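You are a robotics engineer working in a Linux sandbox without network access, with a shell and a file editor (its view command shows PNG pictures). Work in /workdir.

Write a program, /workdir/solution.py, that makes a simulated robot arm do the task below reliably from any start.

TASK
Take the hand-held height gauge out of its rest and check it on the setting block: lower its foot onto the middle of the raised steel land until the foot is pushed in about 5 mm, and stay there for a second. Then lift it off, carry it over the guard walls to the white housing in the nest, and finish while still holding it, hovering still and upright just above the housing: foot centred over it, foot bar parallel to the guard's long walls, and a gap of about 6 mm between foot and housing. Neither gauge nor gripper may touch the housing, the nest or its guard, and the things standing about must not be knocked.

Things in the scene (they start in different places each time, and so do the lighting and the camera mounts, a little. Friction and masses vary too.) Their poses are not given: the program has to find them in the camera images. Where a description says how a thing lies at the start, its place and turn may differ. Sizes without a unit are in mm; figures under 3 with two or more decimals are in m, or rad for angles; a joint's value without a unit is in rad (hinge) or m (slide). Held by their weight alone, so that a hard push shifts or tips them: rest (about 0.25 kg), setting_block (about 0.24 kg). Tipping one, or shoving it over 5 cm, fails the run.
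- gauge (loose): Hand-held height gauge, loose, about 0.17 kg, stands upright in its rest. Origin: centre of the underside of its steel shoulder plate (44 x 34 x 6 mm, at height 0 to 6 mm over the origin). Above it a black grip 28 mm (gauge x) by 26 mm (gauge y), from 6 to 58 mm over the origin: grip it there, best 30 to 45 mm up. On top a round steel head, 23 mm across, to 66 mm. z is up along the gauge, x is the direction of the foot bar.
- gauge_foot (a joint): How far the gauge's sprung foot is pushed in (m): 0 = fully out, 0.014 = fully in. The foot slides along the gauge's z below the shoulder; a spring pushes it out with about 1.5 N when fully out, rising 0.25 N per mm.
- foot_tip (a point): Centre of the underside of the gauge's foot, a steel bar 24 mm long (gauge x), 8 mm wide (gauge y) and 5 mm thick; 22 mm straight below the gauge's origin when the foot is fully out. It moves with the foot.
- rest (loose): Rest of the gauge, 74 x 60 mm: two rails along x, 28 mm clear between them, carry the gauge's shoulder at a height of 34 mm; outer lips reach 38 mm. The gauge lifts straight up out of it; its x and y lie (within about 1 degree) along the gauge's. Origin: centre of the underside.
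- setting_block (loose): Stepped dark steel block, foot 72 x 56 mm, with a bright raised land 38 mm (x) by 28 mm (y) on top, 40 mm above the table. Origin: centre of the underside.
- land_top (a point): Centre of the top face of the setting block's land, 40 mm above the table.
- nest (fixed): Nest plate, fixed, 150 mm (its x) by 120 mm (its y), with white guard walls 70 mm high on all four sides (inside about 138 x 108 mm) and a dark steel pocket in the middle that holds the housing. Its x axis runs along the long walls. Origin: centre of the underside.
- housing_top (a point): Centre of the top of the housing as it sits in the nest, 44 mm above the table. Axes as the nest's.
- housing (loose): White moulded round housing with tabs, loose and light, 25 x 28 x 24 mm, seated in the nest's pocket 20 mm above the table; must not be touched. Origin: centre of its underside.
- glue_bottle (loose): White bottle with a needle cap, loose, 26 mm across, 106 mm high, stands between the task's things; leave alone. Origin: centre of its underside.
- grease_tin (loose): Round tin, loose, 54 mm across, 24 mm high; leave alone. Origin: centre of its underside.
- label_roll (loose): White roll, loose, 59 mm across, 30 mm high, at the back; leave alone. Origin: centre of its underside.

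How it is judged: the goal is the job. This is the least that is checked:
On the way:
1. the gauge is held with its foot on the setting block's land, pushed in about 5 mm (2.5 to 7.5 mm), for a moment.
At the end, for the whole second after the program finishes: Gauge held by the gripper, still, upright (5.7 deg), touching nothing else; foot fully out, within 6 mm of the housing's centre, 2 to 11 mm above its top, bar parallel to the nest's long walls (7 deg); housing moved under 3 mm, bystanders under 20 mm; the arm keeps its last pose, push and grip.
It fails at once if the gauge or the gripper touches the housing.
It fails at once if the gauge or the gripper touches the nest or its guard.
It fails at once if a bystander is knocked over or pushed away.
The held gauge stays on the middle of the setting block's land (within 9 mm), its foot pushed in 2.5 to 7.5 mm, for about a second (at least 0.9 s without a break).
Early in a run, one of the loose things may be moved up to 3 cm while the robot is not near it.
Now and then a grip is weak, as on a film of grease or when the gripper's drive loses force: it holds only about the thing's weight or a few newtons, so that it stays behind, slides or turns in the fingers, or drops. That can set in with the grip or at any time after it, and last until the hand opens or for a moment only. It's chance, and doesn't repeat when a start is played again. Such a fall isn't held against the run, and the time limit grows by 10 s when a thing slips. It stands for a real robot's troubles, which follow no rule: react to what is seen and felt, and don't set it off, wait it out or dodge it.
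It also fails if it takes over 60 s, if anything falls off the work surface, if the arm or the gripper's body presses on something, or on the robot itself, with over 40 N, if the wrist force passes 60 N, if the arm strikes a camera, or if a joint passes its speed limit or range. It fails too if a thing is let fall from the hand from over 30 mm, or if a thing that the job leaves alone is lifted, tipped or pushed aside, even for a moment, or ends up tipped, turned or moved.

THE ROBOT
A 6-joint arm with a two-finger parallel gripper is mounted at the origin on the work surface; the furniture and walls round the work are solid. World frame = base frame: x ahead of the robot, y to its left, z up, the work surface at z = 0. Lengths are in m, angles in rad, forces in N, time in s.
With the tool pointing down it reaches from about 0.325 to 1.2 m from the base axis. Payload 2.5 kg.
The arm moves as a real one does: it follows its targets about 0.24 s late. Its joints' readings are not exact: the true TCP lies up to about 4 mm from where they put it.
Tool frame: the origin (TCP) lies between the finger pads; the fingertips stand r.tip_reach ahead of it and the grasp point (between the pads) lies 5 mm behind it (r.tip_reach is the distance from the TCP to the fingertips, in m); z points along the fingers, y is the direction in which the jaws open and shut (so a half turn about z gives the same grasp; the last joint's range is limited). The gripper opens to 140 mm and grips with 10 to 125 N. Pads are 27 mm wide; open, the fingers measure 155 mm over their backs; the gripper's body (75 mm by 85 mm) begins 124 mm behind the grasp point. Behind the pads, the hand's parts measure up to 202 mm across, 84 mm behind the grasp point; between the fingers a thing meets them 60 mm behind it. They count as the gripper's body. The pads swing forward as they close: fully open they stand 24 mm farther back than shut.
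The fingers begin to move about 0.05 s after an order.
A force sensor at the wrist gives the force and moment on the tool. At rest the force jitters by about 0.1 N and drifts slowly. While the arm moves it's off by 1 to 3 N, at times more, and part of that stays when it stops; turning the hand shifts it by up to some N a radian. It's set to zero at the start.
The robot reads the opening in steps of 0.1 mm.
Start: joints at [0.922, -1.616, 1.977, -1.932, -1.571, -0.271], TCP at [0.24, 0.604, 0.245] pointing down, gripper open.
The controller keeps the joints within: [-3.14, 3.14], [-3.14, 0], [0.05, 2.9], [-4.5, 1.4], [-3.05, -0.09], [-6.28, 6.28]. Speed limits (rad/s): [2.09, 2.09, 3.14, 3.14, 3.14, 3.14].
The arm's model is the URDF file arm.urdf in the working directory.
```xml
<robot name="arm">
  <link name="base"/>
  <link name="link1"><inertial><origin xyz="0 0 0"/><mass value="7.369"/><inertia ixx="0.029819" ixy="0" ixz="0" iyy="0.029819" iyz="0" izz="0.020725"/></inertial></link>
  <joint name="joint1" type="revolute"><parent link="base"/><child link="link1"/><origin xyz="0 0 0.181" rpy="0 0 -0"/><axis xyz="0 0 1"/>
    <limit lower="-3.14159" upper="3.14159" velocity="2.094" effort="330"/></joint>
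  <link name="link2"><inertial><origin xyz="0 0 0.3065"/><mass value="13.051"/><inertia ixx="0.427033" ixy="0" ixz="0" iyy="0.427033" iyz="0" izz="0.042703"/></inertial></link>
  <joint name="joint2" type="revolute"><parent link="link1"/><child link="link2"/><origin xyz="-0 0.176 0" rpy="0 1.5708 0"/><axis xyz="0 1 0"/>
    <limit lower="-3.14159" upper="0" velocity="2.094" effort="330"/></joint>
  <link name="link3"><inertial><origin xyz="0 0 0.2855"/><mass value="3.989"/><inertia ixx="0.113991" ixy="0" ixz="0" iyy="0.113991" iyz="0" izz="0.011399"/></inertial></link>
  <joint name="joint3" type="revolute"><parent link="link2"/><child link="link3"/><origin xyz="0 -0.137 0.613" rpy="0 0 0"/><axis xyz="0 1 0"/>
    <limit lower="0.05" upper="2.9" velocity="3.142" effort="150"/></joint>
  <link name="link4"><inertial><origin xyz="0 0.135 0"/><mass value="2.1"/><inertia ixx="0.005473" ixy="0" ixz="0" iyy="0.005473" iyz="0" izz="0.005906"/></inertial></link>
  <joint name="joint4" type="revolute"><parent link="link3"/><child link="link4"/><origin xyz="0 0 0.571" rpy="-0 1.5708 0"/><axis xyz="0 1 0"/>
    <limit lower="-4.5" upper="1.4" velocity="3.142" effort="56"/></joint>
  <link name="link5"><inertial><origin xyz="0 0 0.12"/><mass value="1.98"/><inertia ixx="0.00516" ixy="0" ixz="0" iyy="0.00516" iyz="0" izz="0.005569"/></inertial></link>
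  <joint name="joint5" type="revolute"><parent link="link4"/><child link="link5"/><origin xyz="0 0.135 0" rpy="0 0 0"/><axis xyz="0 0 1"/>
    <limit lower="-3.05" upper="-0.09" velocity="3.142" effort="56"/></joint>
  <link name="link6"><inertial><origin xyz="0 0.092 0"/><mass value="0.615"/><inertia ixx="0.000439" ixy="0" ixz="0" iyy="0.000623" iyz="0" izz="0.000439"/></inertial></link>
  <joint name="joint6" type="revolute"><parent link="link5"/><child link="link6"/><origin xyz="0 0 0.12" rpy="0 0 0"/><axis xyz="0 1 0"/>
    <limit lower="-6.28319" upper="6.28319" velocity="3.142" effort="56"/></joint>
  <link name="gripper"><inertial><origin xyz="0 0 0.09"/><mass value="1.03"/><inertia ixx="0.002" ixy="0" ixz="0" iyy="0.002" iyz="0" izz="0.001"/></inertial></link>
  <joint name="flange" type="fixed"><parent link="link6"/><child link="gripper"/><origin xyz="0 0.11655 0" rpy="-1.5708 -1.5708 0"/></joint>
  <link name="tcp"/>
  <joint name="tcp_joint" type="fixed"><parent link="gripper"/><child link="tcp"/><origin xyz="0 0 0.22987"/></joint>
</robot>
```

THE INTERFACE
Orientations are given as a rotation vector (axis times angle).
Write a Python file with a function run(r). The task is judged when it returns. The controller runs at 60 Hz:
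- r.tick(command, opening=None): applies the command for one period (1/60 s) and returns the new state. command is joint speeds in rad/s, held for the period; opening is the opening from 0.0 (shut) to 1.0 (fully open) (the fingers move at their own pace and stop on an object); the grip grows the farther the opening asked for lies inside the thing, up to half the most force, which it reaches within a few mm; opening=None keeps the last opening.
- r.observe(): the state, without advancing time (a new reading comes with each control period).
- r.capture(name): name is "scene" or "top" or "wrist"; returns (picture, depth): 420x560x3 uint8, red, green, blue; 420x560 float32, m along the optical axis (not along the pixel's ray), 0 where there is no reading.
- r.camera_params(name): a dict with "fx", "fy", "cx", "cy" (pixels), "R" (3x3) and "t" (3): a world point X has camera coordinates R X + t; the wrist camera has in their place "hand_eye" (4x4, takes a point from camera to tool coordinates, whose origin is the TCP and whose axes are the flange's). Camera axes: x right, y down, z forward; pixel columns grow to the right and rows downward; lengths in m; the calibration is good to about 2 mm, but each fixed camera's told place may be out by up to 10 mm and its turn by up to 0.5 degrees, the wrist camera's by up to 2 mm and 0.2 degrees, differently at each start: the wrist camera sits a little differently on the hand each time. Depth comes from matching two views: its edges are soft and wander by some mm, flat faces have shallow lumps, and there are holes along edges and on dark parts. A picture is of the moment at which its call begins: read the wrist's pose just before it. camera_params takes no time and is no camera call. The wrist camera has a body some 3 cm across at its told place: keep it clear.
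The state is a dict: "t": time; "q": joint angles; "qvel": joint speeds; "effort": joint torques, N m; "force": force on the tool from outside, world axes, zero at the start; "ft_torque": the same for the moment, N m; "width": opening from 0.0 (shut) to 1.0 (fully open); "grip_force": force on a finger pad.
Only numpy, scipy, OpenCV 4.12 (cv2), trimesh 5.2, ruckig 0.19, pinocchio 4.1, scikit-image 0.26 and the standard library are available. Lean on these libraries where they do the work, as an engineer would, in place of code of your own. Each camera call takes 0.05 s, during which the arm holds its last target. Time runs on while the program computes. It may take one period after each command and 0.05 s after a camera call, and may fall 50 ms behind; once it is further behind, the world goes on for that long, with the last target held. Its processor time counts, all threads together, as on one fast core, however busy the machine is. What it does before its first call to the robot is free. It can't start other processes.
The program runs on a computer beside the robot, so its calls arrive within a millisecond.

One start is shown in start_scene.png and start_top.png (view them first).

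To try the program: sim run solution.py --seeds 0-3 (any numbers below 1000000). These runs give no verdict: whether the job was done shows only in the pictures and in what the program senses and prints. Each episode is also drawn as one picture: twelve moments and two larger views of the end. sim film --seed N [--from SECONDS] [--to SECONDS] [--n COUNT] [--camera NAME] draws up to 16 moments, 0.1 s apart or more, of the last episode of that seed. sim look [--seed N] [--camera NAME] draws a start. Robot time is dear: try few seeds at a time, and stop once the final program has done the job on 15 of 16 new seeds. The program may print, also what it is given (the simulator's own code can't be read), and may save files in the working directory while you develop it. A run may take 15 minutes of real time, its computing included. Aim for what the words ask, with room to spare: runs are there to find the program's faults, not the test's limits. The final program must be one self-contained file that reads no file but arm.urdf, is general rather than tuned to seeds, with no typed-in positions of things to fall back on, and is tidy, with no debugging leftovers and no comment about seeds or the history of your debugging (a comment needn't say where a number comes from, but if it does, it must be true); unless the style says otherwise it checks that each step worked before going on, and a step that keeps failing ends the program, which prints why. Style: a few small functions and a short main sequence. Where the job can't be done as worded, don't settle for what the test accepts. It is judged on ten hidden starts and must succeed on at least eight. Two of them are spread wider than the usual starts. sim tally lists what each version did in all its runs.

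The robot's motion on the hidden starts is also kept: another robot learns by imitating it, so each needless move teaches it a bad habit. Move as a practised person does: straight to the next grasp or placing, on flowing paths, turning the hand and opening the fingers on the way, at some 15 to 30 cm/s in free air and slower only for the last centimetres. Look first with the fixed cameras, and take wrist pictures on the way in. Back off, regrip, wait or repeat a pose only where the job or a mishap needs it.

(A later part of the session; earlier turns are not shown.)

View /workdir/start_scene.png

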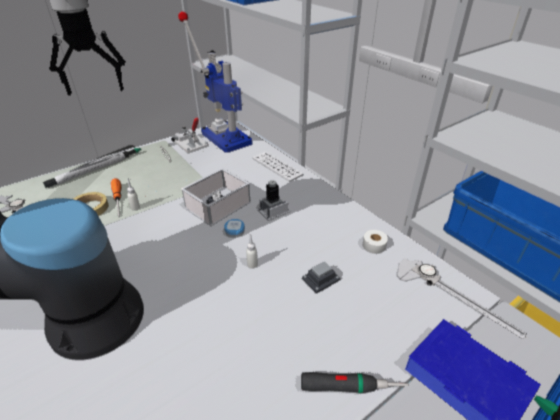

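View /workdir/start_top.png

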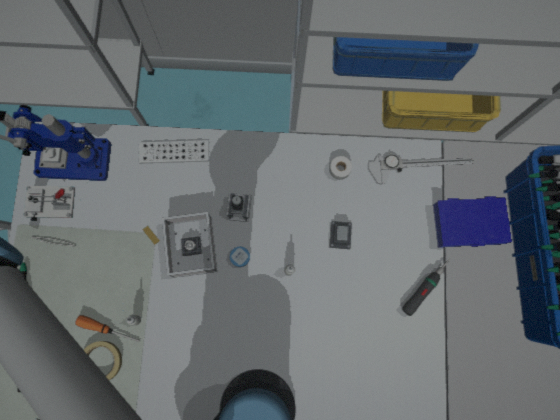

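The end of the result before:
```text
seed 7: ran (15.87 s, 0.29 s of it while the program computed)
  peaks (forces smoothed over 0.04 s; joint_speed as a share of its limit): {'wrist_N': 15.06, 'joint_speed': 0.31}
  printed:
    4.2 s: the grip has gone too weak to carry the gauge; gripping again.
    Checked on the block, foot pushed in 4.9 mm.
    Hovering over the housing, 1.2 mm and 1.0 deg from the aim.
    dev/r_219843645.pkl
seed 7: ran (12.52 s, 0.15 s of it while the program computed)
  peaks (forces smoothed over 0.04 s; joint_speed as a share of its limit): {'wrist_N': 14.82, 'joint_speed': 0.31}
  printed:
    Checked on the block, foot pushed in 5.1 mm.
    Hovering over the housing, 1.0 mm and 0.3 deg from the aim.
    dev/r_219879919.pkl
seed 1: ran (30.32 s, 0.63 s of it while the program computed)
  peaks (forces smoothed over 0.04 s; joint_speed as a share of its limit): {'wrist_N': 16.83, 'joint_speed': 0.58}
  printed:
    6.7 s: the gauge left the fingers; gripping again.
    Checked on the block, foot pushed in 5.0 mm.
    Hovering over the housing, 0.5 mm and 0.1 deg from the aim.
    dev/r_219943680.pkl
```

```bash
cd /workdir; sim run solution.py --seeds 100-107
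```

```text
seed 100: ran (13.6 s, 0.18 s of it while the program computed)
  peaks (forces smoothed over 0.04 s; joint_speed as a share of its limit): {'wrist_N': 14.8, 'joint_speed': 0.34}
  printed:
    Checked on the block, foot pushed in 5.1 mm.
    Hovering over the housing, 0.9 mm and 0.3 deg from the aim.
seed 101: ran (12.85 s, 0.23 s of it while the program computed)
  peaks (forces smoothed over 0.04 s; joint_speed as a share of its limit): {'wrist_N': 16.26, 'joint_speed': 0.28}
  printed:
    Checked on the block, foot pushed in 5.0 mm.
    Hovering over the housing, 1.4 mm and 0.0 deg from the aim.
seed 102: ran (14.82 s, 0.47 s of it while the program computed)
  peaks (forces smoothed over 0.04 s; joint_speed as a share of its limit): {'wrist_N': 14.83, 'joint_speed': 0.29}
  printed:
    Checked on the block, foot pushed in 4.9 mm.
    Hovering over the housing, 1.7 mm and 0.4 deg from the aim.
seed 103: ran (14.89 s, 0.26 s of it while the program computed)
  peaks (forces smoothed over 0.04 s; joint_speed as a share of its limit): {'wrist_N': 14.16, 'joint_speed': 0.29}
  printed:
    4.0 s: the grip has gone too weak to carry the gauge; gripping again.
    Checked on the block, foot pushed in 5.0 mm.
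    Hovering over the housing, 0.9 mm and 0.5 deg from the aim.
seed 104: ran (15.78 s, 0.33 s of it while the program computed)
  peaks (forces smoothed over 0.04 s; joint_speed as a share of its limit): {'wrist_N': 15.16, 'joint_speed': 0.39}
  printed:
    Checked on the block, foot pushed in 5.0 mm.
    Hovering over the housing, 1.0 mm and 0.4 deg from the aim.
seed 105: ran (15.04 s, 0.33 s of it while the program computed)
  peaks (forces smoothed over 0.04 s; joint_speed as a share of its limit): {'wrist_N': 14.08, 'joint_speed': 0.32}
  printed:
    Checked on the block, foot pushed in 4.9 mm.
    Hovering over the housing, 1.5 mm and 0.2 deg from the aim.
seed 106: ran (13.91 s, 0.33 s of it while the program computed)
  peaks (forces smoothed over 0.04 s; joint_speed as a share of its limit): {'wrist_N': 14.89, 'joint_speed': 0.28}
  printed:
    Checked on the block, foot pushed in 4.7 mm.
    Hovering over the housing, 0.8 mm and 0.8 deg from the aim.
seed 107: ran (12.75 s, 0.18 s of it while the program computed)
  peaks (forces smoothed over 0.04 s; joint_speed as a share of its limit): {'wrist_N': 13.96, 'joint_speed': 0.29}
  printed:
    Checked on the block, foot pushed in 4.9 mm.
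    Hovering over the housing, 1.1 mm and 0.4 deg from the aim.
seed 100 drawn, picture: /workdir/pics/film_40_100.png
seed 101 drawn, picture: /workdir/pics/film_40_101.png
seed 102 drawn, picture: /workdir/pics/film_40_102.png
seed 103 drawn, picture: /workdir/pics/film_40_103.png
seed 104 drawn, picture: /workdir/pics/film_40_104.png
seed 105 drawn, picture: /workdir/pics/film_40_105.png
seed 106 drawn, picture: /workdir/pics/film_40_106.png
seed 107 drawn, picture: /workdir/pics/film_40_107.png
8 run
```

```bash
cd /workdir; python3 -c "
import cv2,numpy as np
I=[cv2.imread(f'pics/film_40_{s}.png')[675:] for s in range(100,108)]
cv2.imwrite('dev/a.png',cv2.resize(np.vstack([np.hstack(I[k:k+2]) for k in range(0,8,2)]),None,fx=.8,fy=.8))"; sim film --seed 103 --from 3 --to 10.5 --n 16
```

View /workdir/dev/a.png

```text
picture: /workdir/pics/part_1_103.png
```

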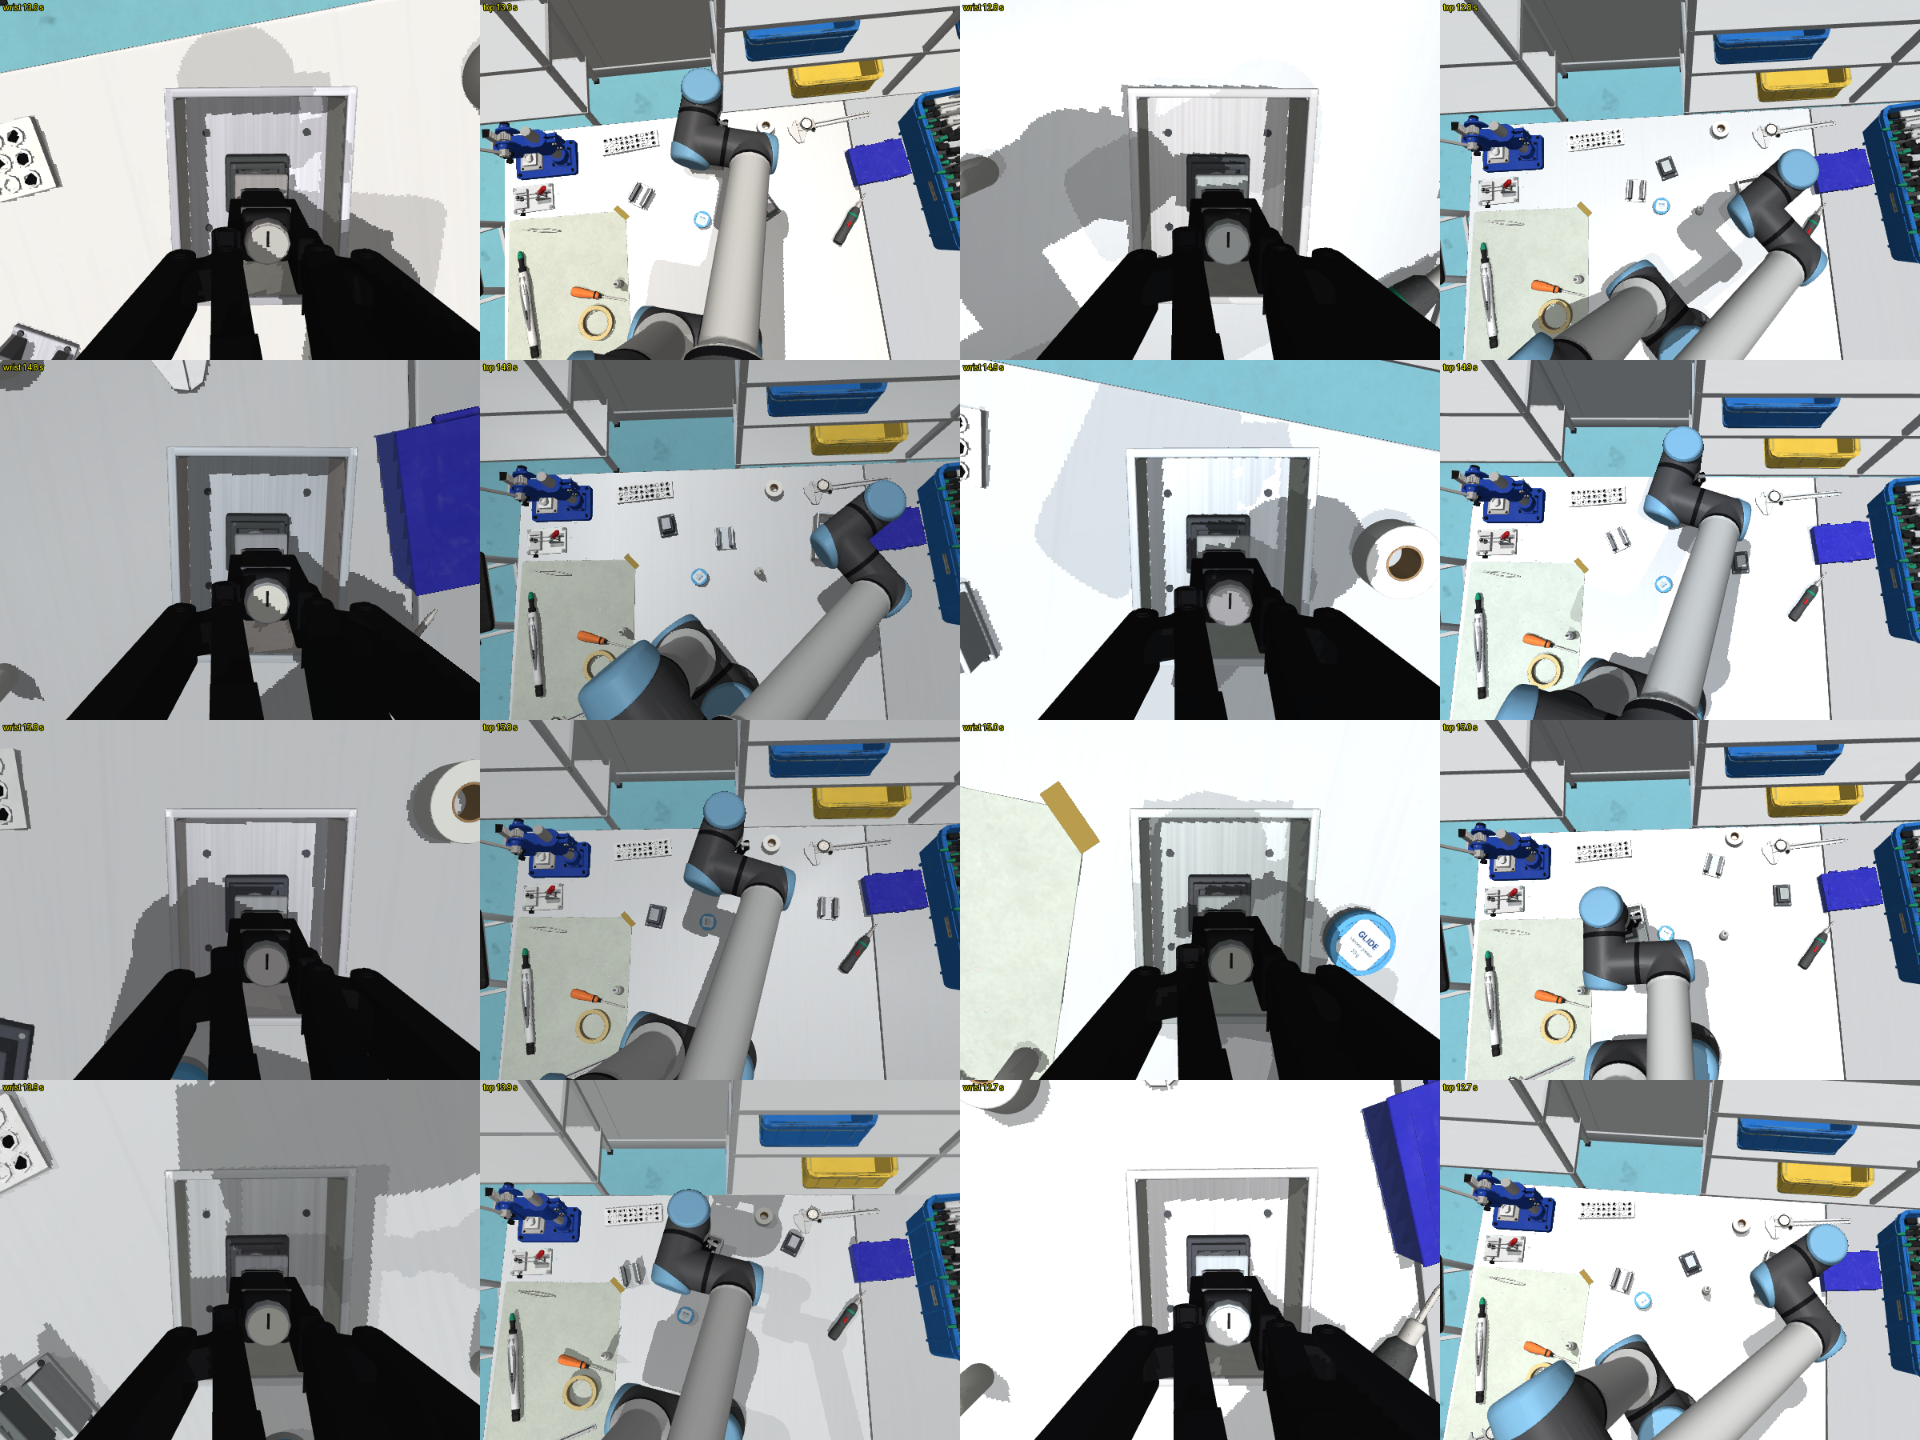

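```bash
cd /workdir; sim run solution.py --seeds 108-115 | grep -v drawn; python3 -c "
import cv2,numpy as np,glob
I=[cv2.imread(glob.glob(f'pics/film_*_{s}.png')[0])[675:] for s in range(108,116)]
cv2.imwrite('dev/a.png',cv2.resize(np.vstack([np.hstack(I[k:k+2]) for k in range(0,8,2)]),None,fx=.8,fy=.8))"; sim tally
```

View /workdir/dev/a.png

View /workdir/pics/part_1_103.png

```text
seed 108: ran (13.92 s, 0.21 s of it while the program computed)
  peaks (forces smoothed over 0.04 s; joint_speed as a share of its limit): {'wrist_N': 14.07, 'joint_speed': 0.35}
  printed:
    Checked on the block, foot pushed in 4.9 mm.
    Hovering over the housing, 0.4 mm and 0.2 deg from the aim.
seed 109: ran (13.71 s, 0.21 s of it while the program computed)
  peaks (forces smoothed over 0.04 s; joint_speed as a share of its limit): {'wrist_N': 13.41, 'joint_speed': 0.27}
  printed:
    Checked on the block, foot pushed in 5.0 mm.
    Hovering over the housing, 0.7 mm and 0.0 deg from the aim.
seed 110: ran (15.38 s, 0.42 s of it while the program computed)
  peaks (forces smoothed over 0.04 s; joint_speed as a share of its limit): {'wrist_N': 16.7, 'joint_speed': 0.26}
  printed:
    4.3 s: the grip has gone too weak to carry the gauge; gripping again.
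    Checked on the block, foot pushed in 5.0 mm.
    Hovering over the housing, 0.6 mm and 0.1 deg from the aim.
seed 111: ran (14.64 s, 0.34 s of it while the program computed)
  peaks (forces smoothed over 0.04 s; joint_speed as a share of its limit): {'wrist_N': 13.49, 'joint_speed': 0.32}
  printed:
    Checked on the block, foot pushed in 4.8 mm.
    Hovering over the housing, 1.0 mm and 0.2 deg from the aim.
seed 112: ran (15.34 s, 0.16 s of it while the program computed)
  peaks (forces smoothed over 0.04 s; joint_speed as a share of its limit): {'wrist_N': 12.08, 'joint_speed': 0.34}
  printed:
    Checked on the block, foot pushed in 5.0 mm.
    Hovering over the housing, 1.2 mm and 0.1 deg from the aim.
seed 113: ran (14.61 s, 0.24 s of it while the program computed)
  peaks (forces smoothed over 0.04 s; joint_speed as a share of its limit): {'wrist_N': 16.64, 'joint_speed': 0.34}
  printed:
    Checked on the block, foot pushed in 5.0 mm.
    Hovering over the housing, 0.7 mm and 0.0 deg from the aim.
seed 114: ran (15.17 s, 0.38 s of it while the program computed)
  peaks (forces smoothed over 0.04 s; joint_speed as a share of its limit): {'wrist_N': 15.32, 'joint_speed': 0.38}
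  printed:
    Checked on the block, foot pushed in 4.9 mm.
    Hovering over the housing, 0.4 mm and 0.3 deg from the aim.
seed 115: ran (15.14 s, 0.33 s of it while the program computed)
  peaks (forces smoothed over 0.04 s; joint_speed as a share of its limit): {'wrist_N': 16.2, 'joint_speed': 0.36}
  printed:
    Checked on the block, foot pushed in 4.9 mm.
    Hovering over the housing, 1.2 mm and 1.0 deg from the aim.
8 run
version 1, dev/grab.py: 4 runs, on seeds 0-3; peak wrist force 0 N, highest fall 0 mm, largest shift of a thing to be left alone 0 mm
version 2, dev/look.py: 3 runs, on seeds 19-21; peak wrist force 1 N, highest fall 0 mm, largest shift of a thing to be left alone 0 mm
version 3, dev/recorded.py: 2 runs, on seeds 20-21; peak wrist force 18 N, highest fall 0 mm, largest shift of a thing to be left alone 1 mm
version 4, dev/recorded.py: 4 runs, on seeds 0-3; peak wrist force 17 N, highest fall 0 mm, largest shift of a thing to be left alone 0 mm
version 5, dev/recorded.py: 6 runs, on seeds 4-9; peak wrist force 16 N, highest fall 0 mm, largest shift of a thing to be left alone 1 mm
version 6, dev/recorded.py: 2 runs, on seeds 1-2; peak wrist force 60 N, highest fall 106 mm, largest shift of a thing to be left alone 1 mm
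version 7, dev/recorded.py: 2 runs, on seeds 1,8; peak wrist force 72 N, highest fall 106 mm, largest shift of a thing to be left alone 14 mm
version 8, dev/recorded.py: 3 runs, on seeds 5,7-8; peak wrist force 55 N, highest fall 72 mm, largest shift of a thing to be left alone 13 mm
version 9, dev/recorded.py: 3 runs, on seeds 0,3,7; peak wrist force 15 N, highest fall 98 mm, largest shift of a thing to be left alone 0 mm
version 10, dev/recorded.py: 3 runs, on seeds 1,7; peak wrist force 17 N, highest fall 117 mm, largest shift of a thing to be left alone 0 mm
version 11, solution.py as it stands: 16 runs, on seeds 100-115; peak wrist force 17 N, highest fall 0 mm, largest shift of a thing to be left alone 1 mm
```

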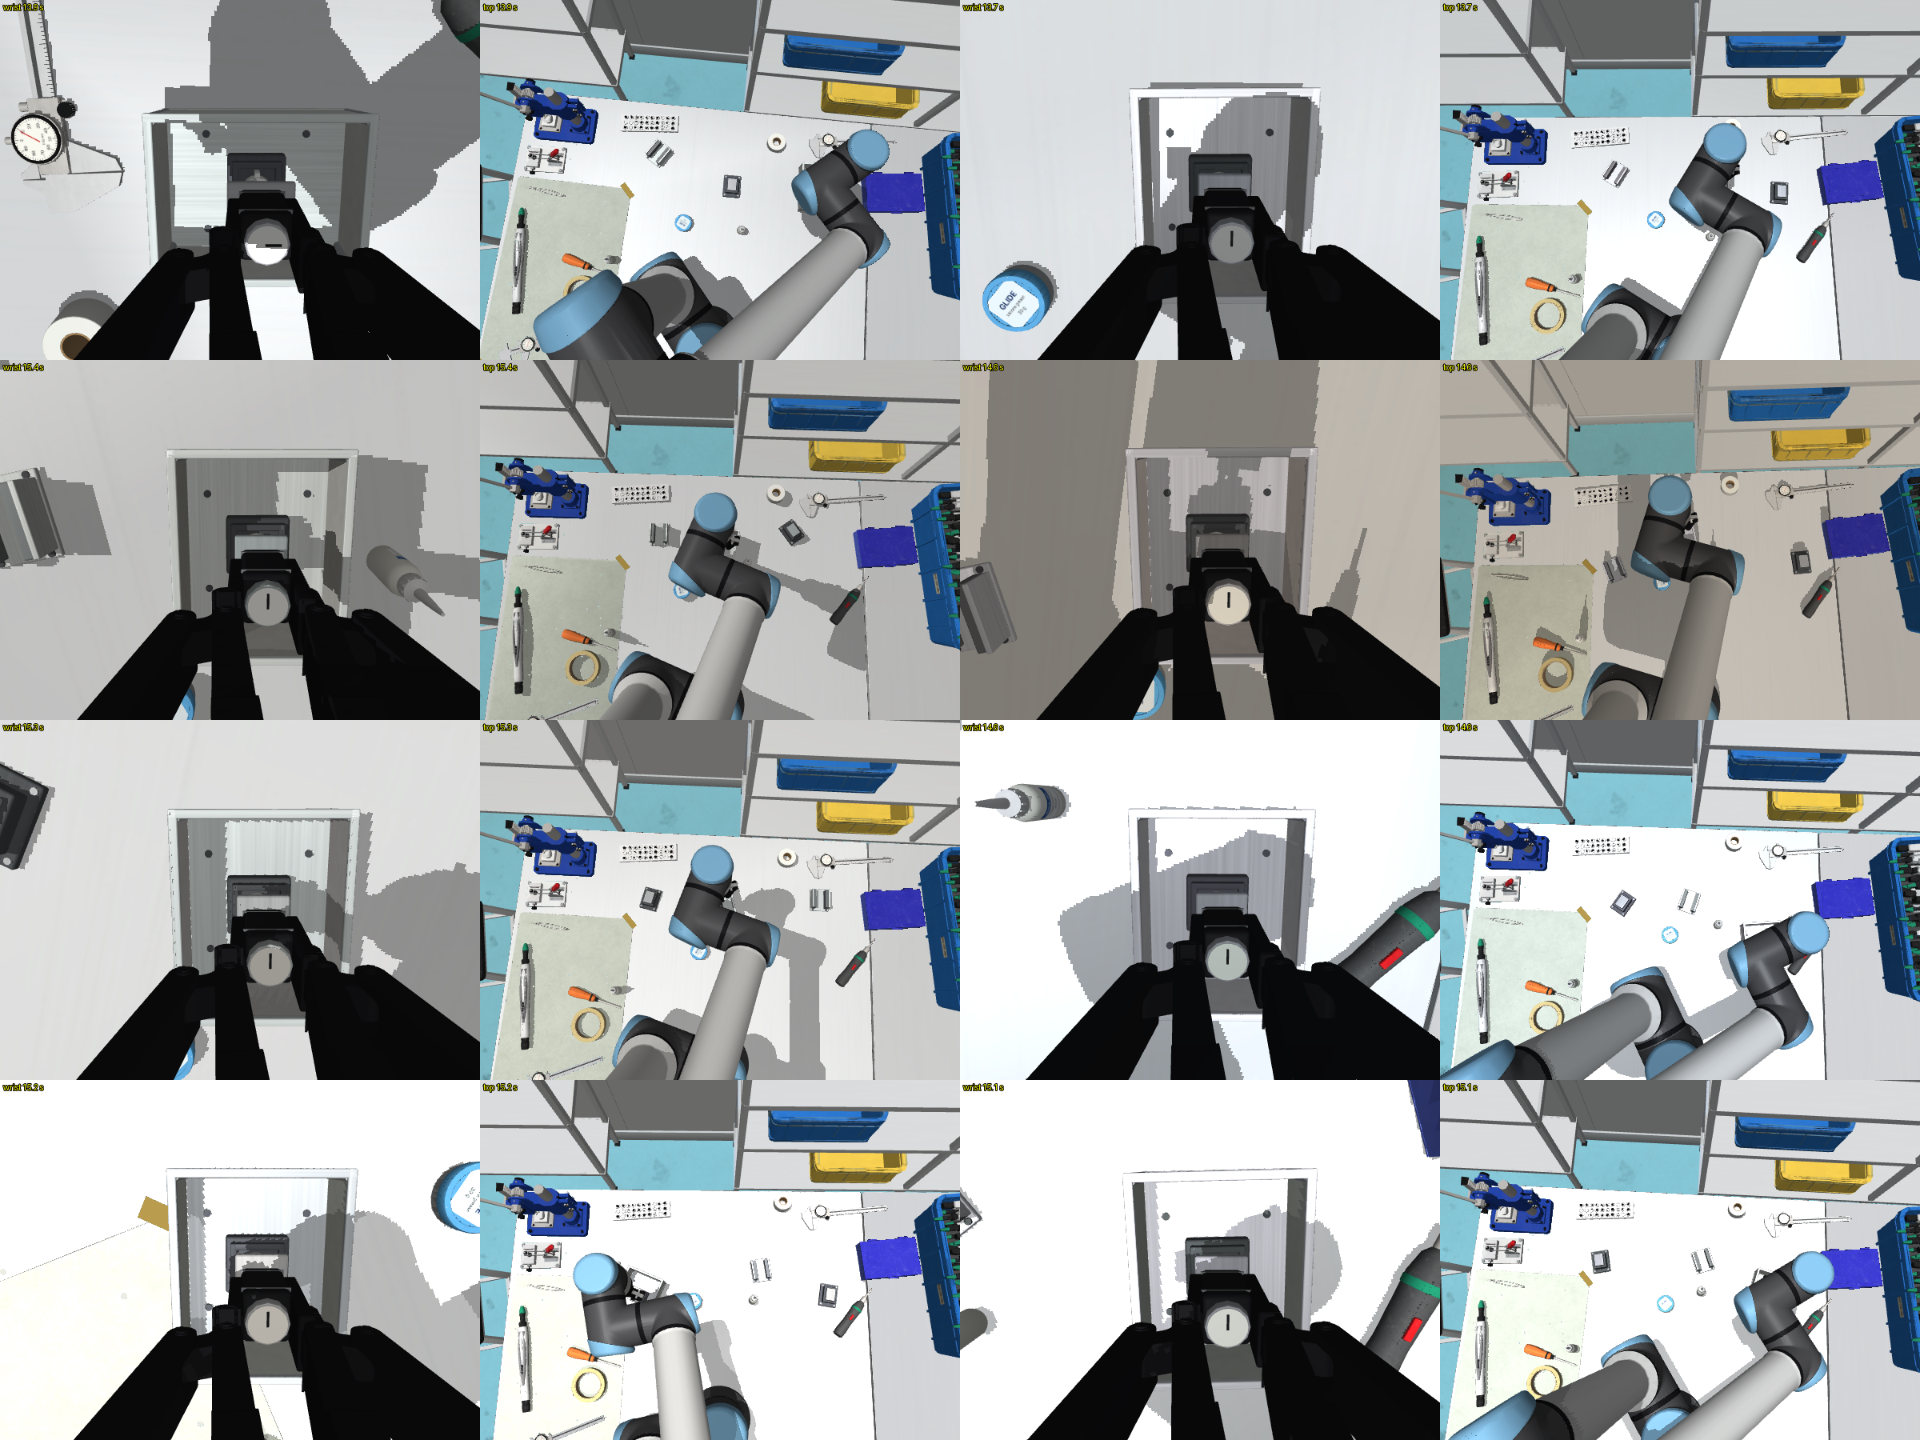

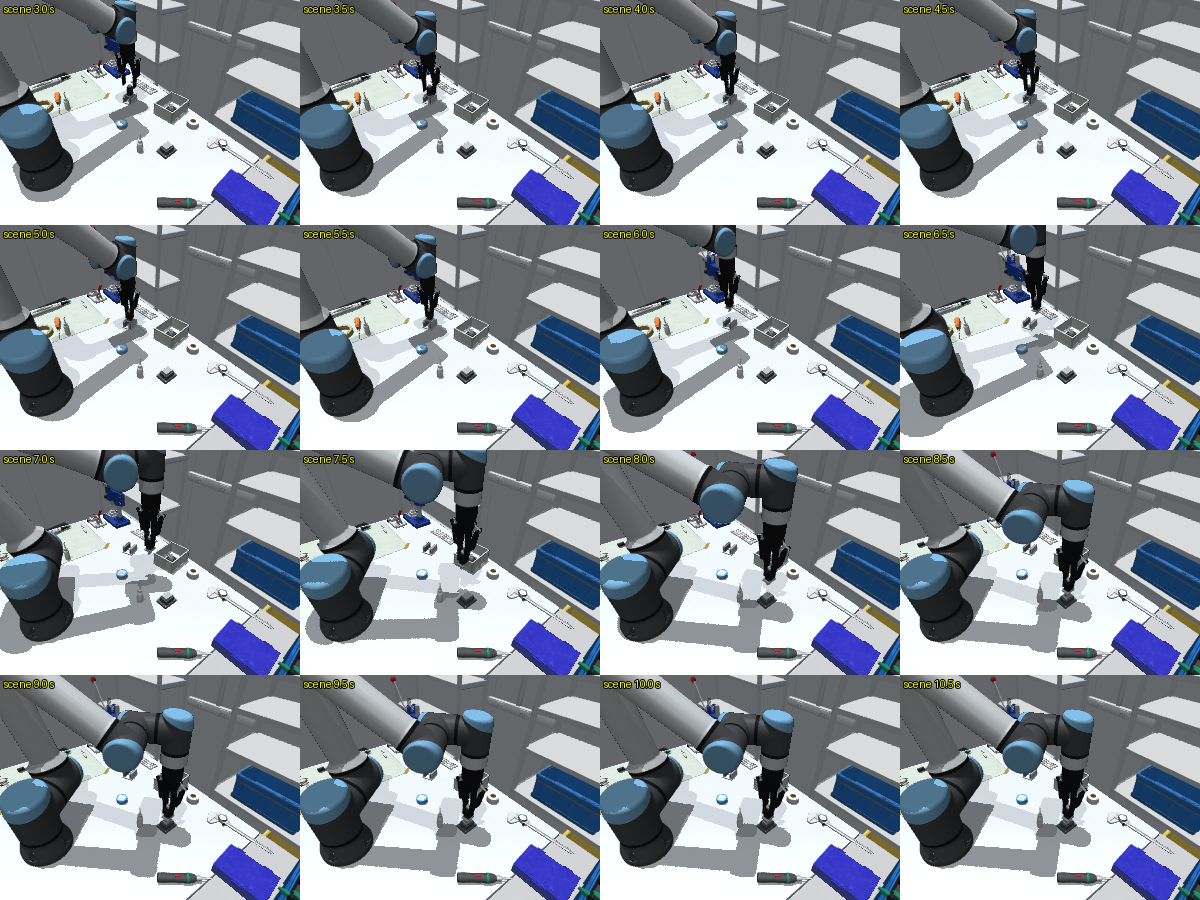

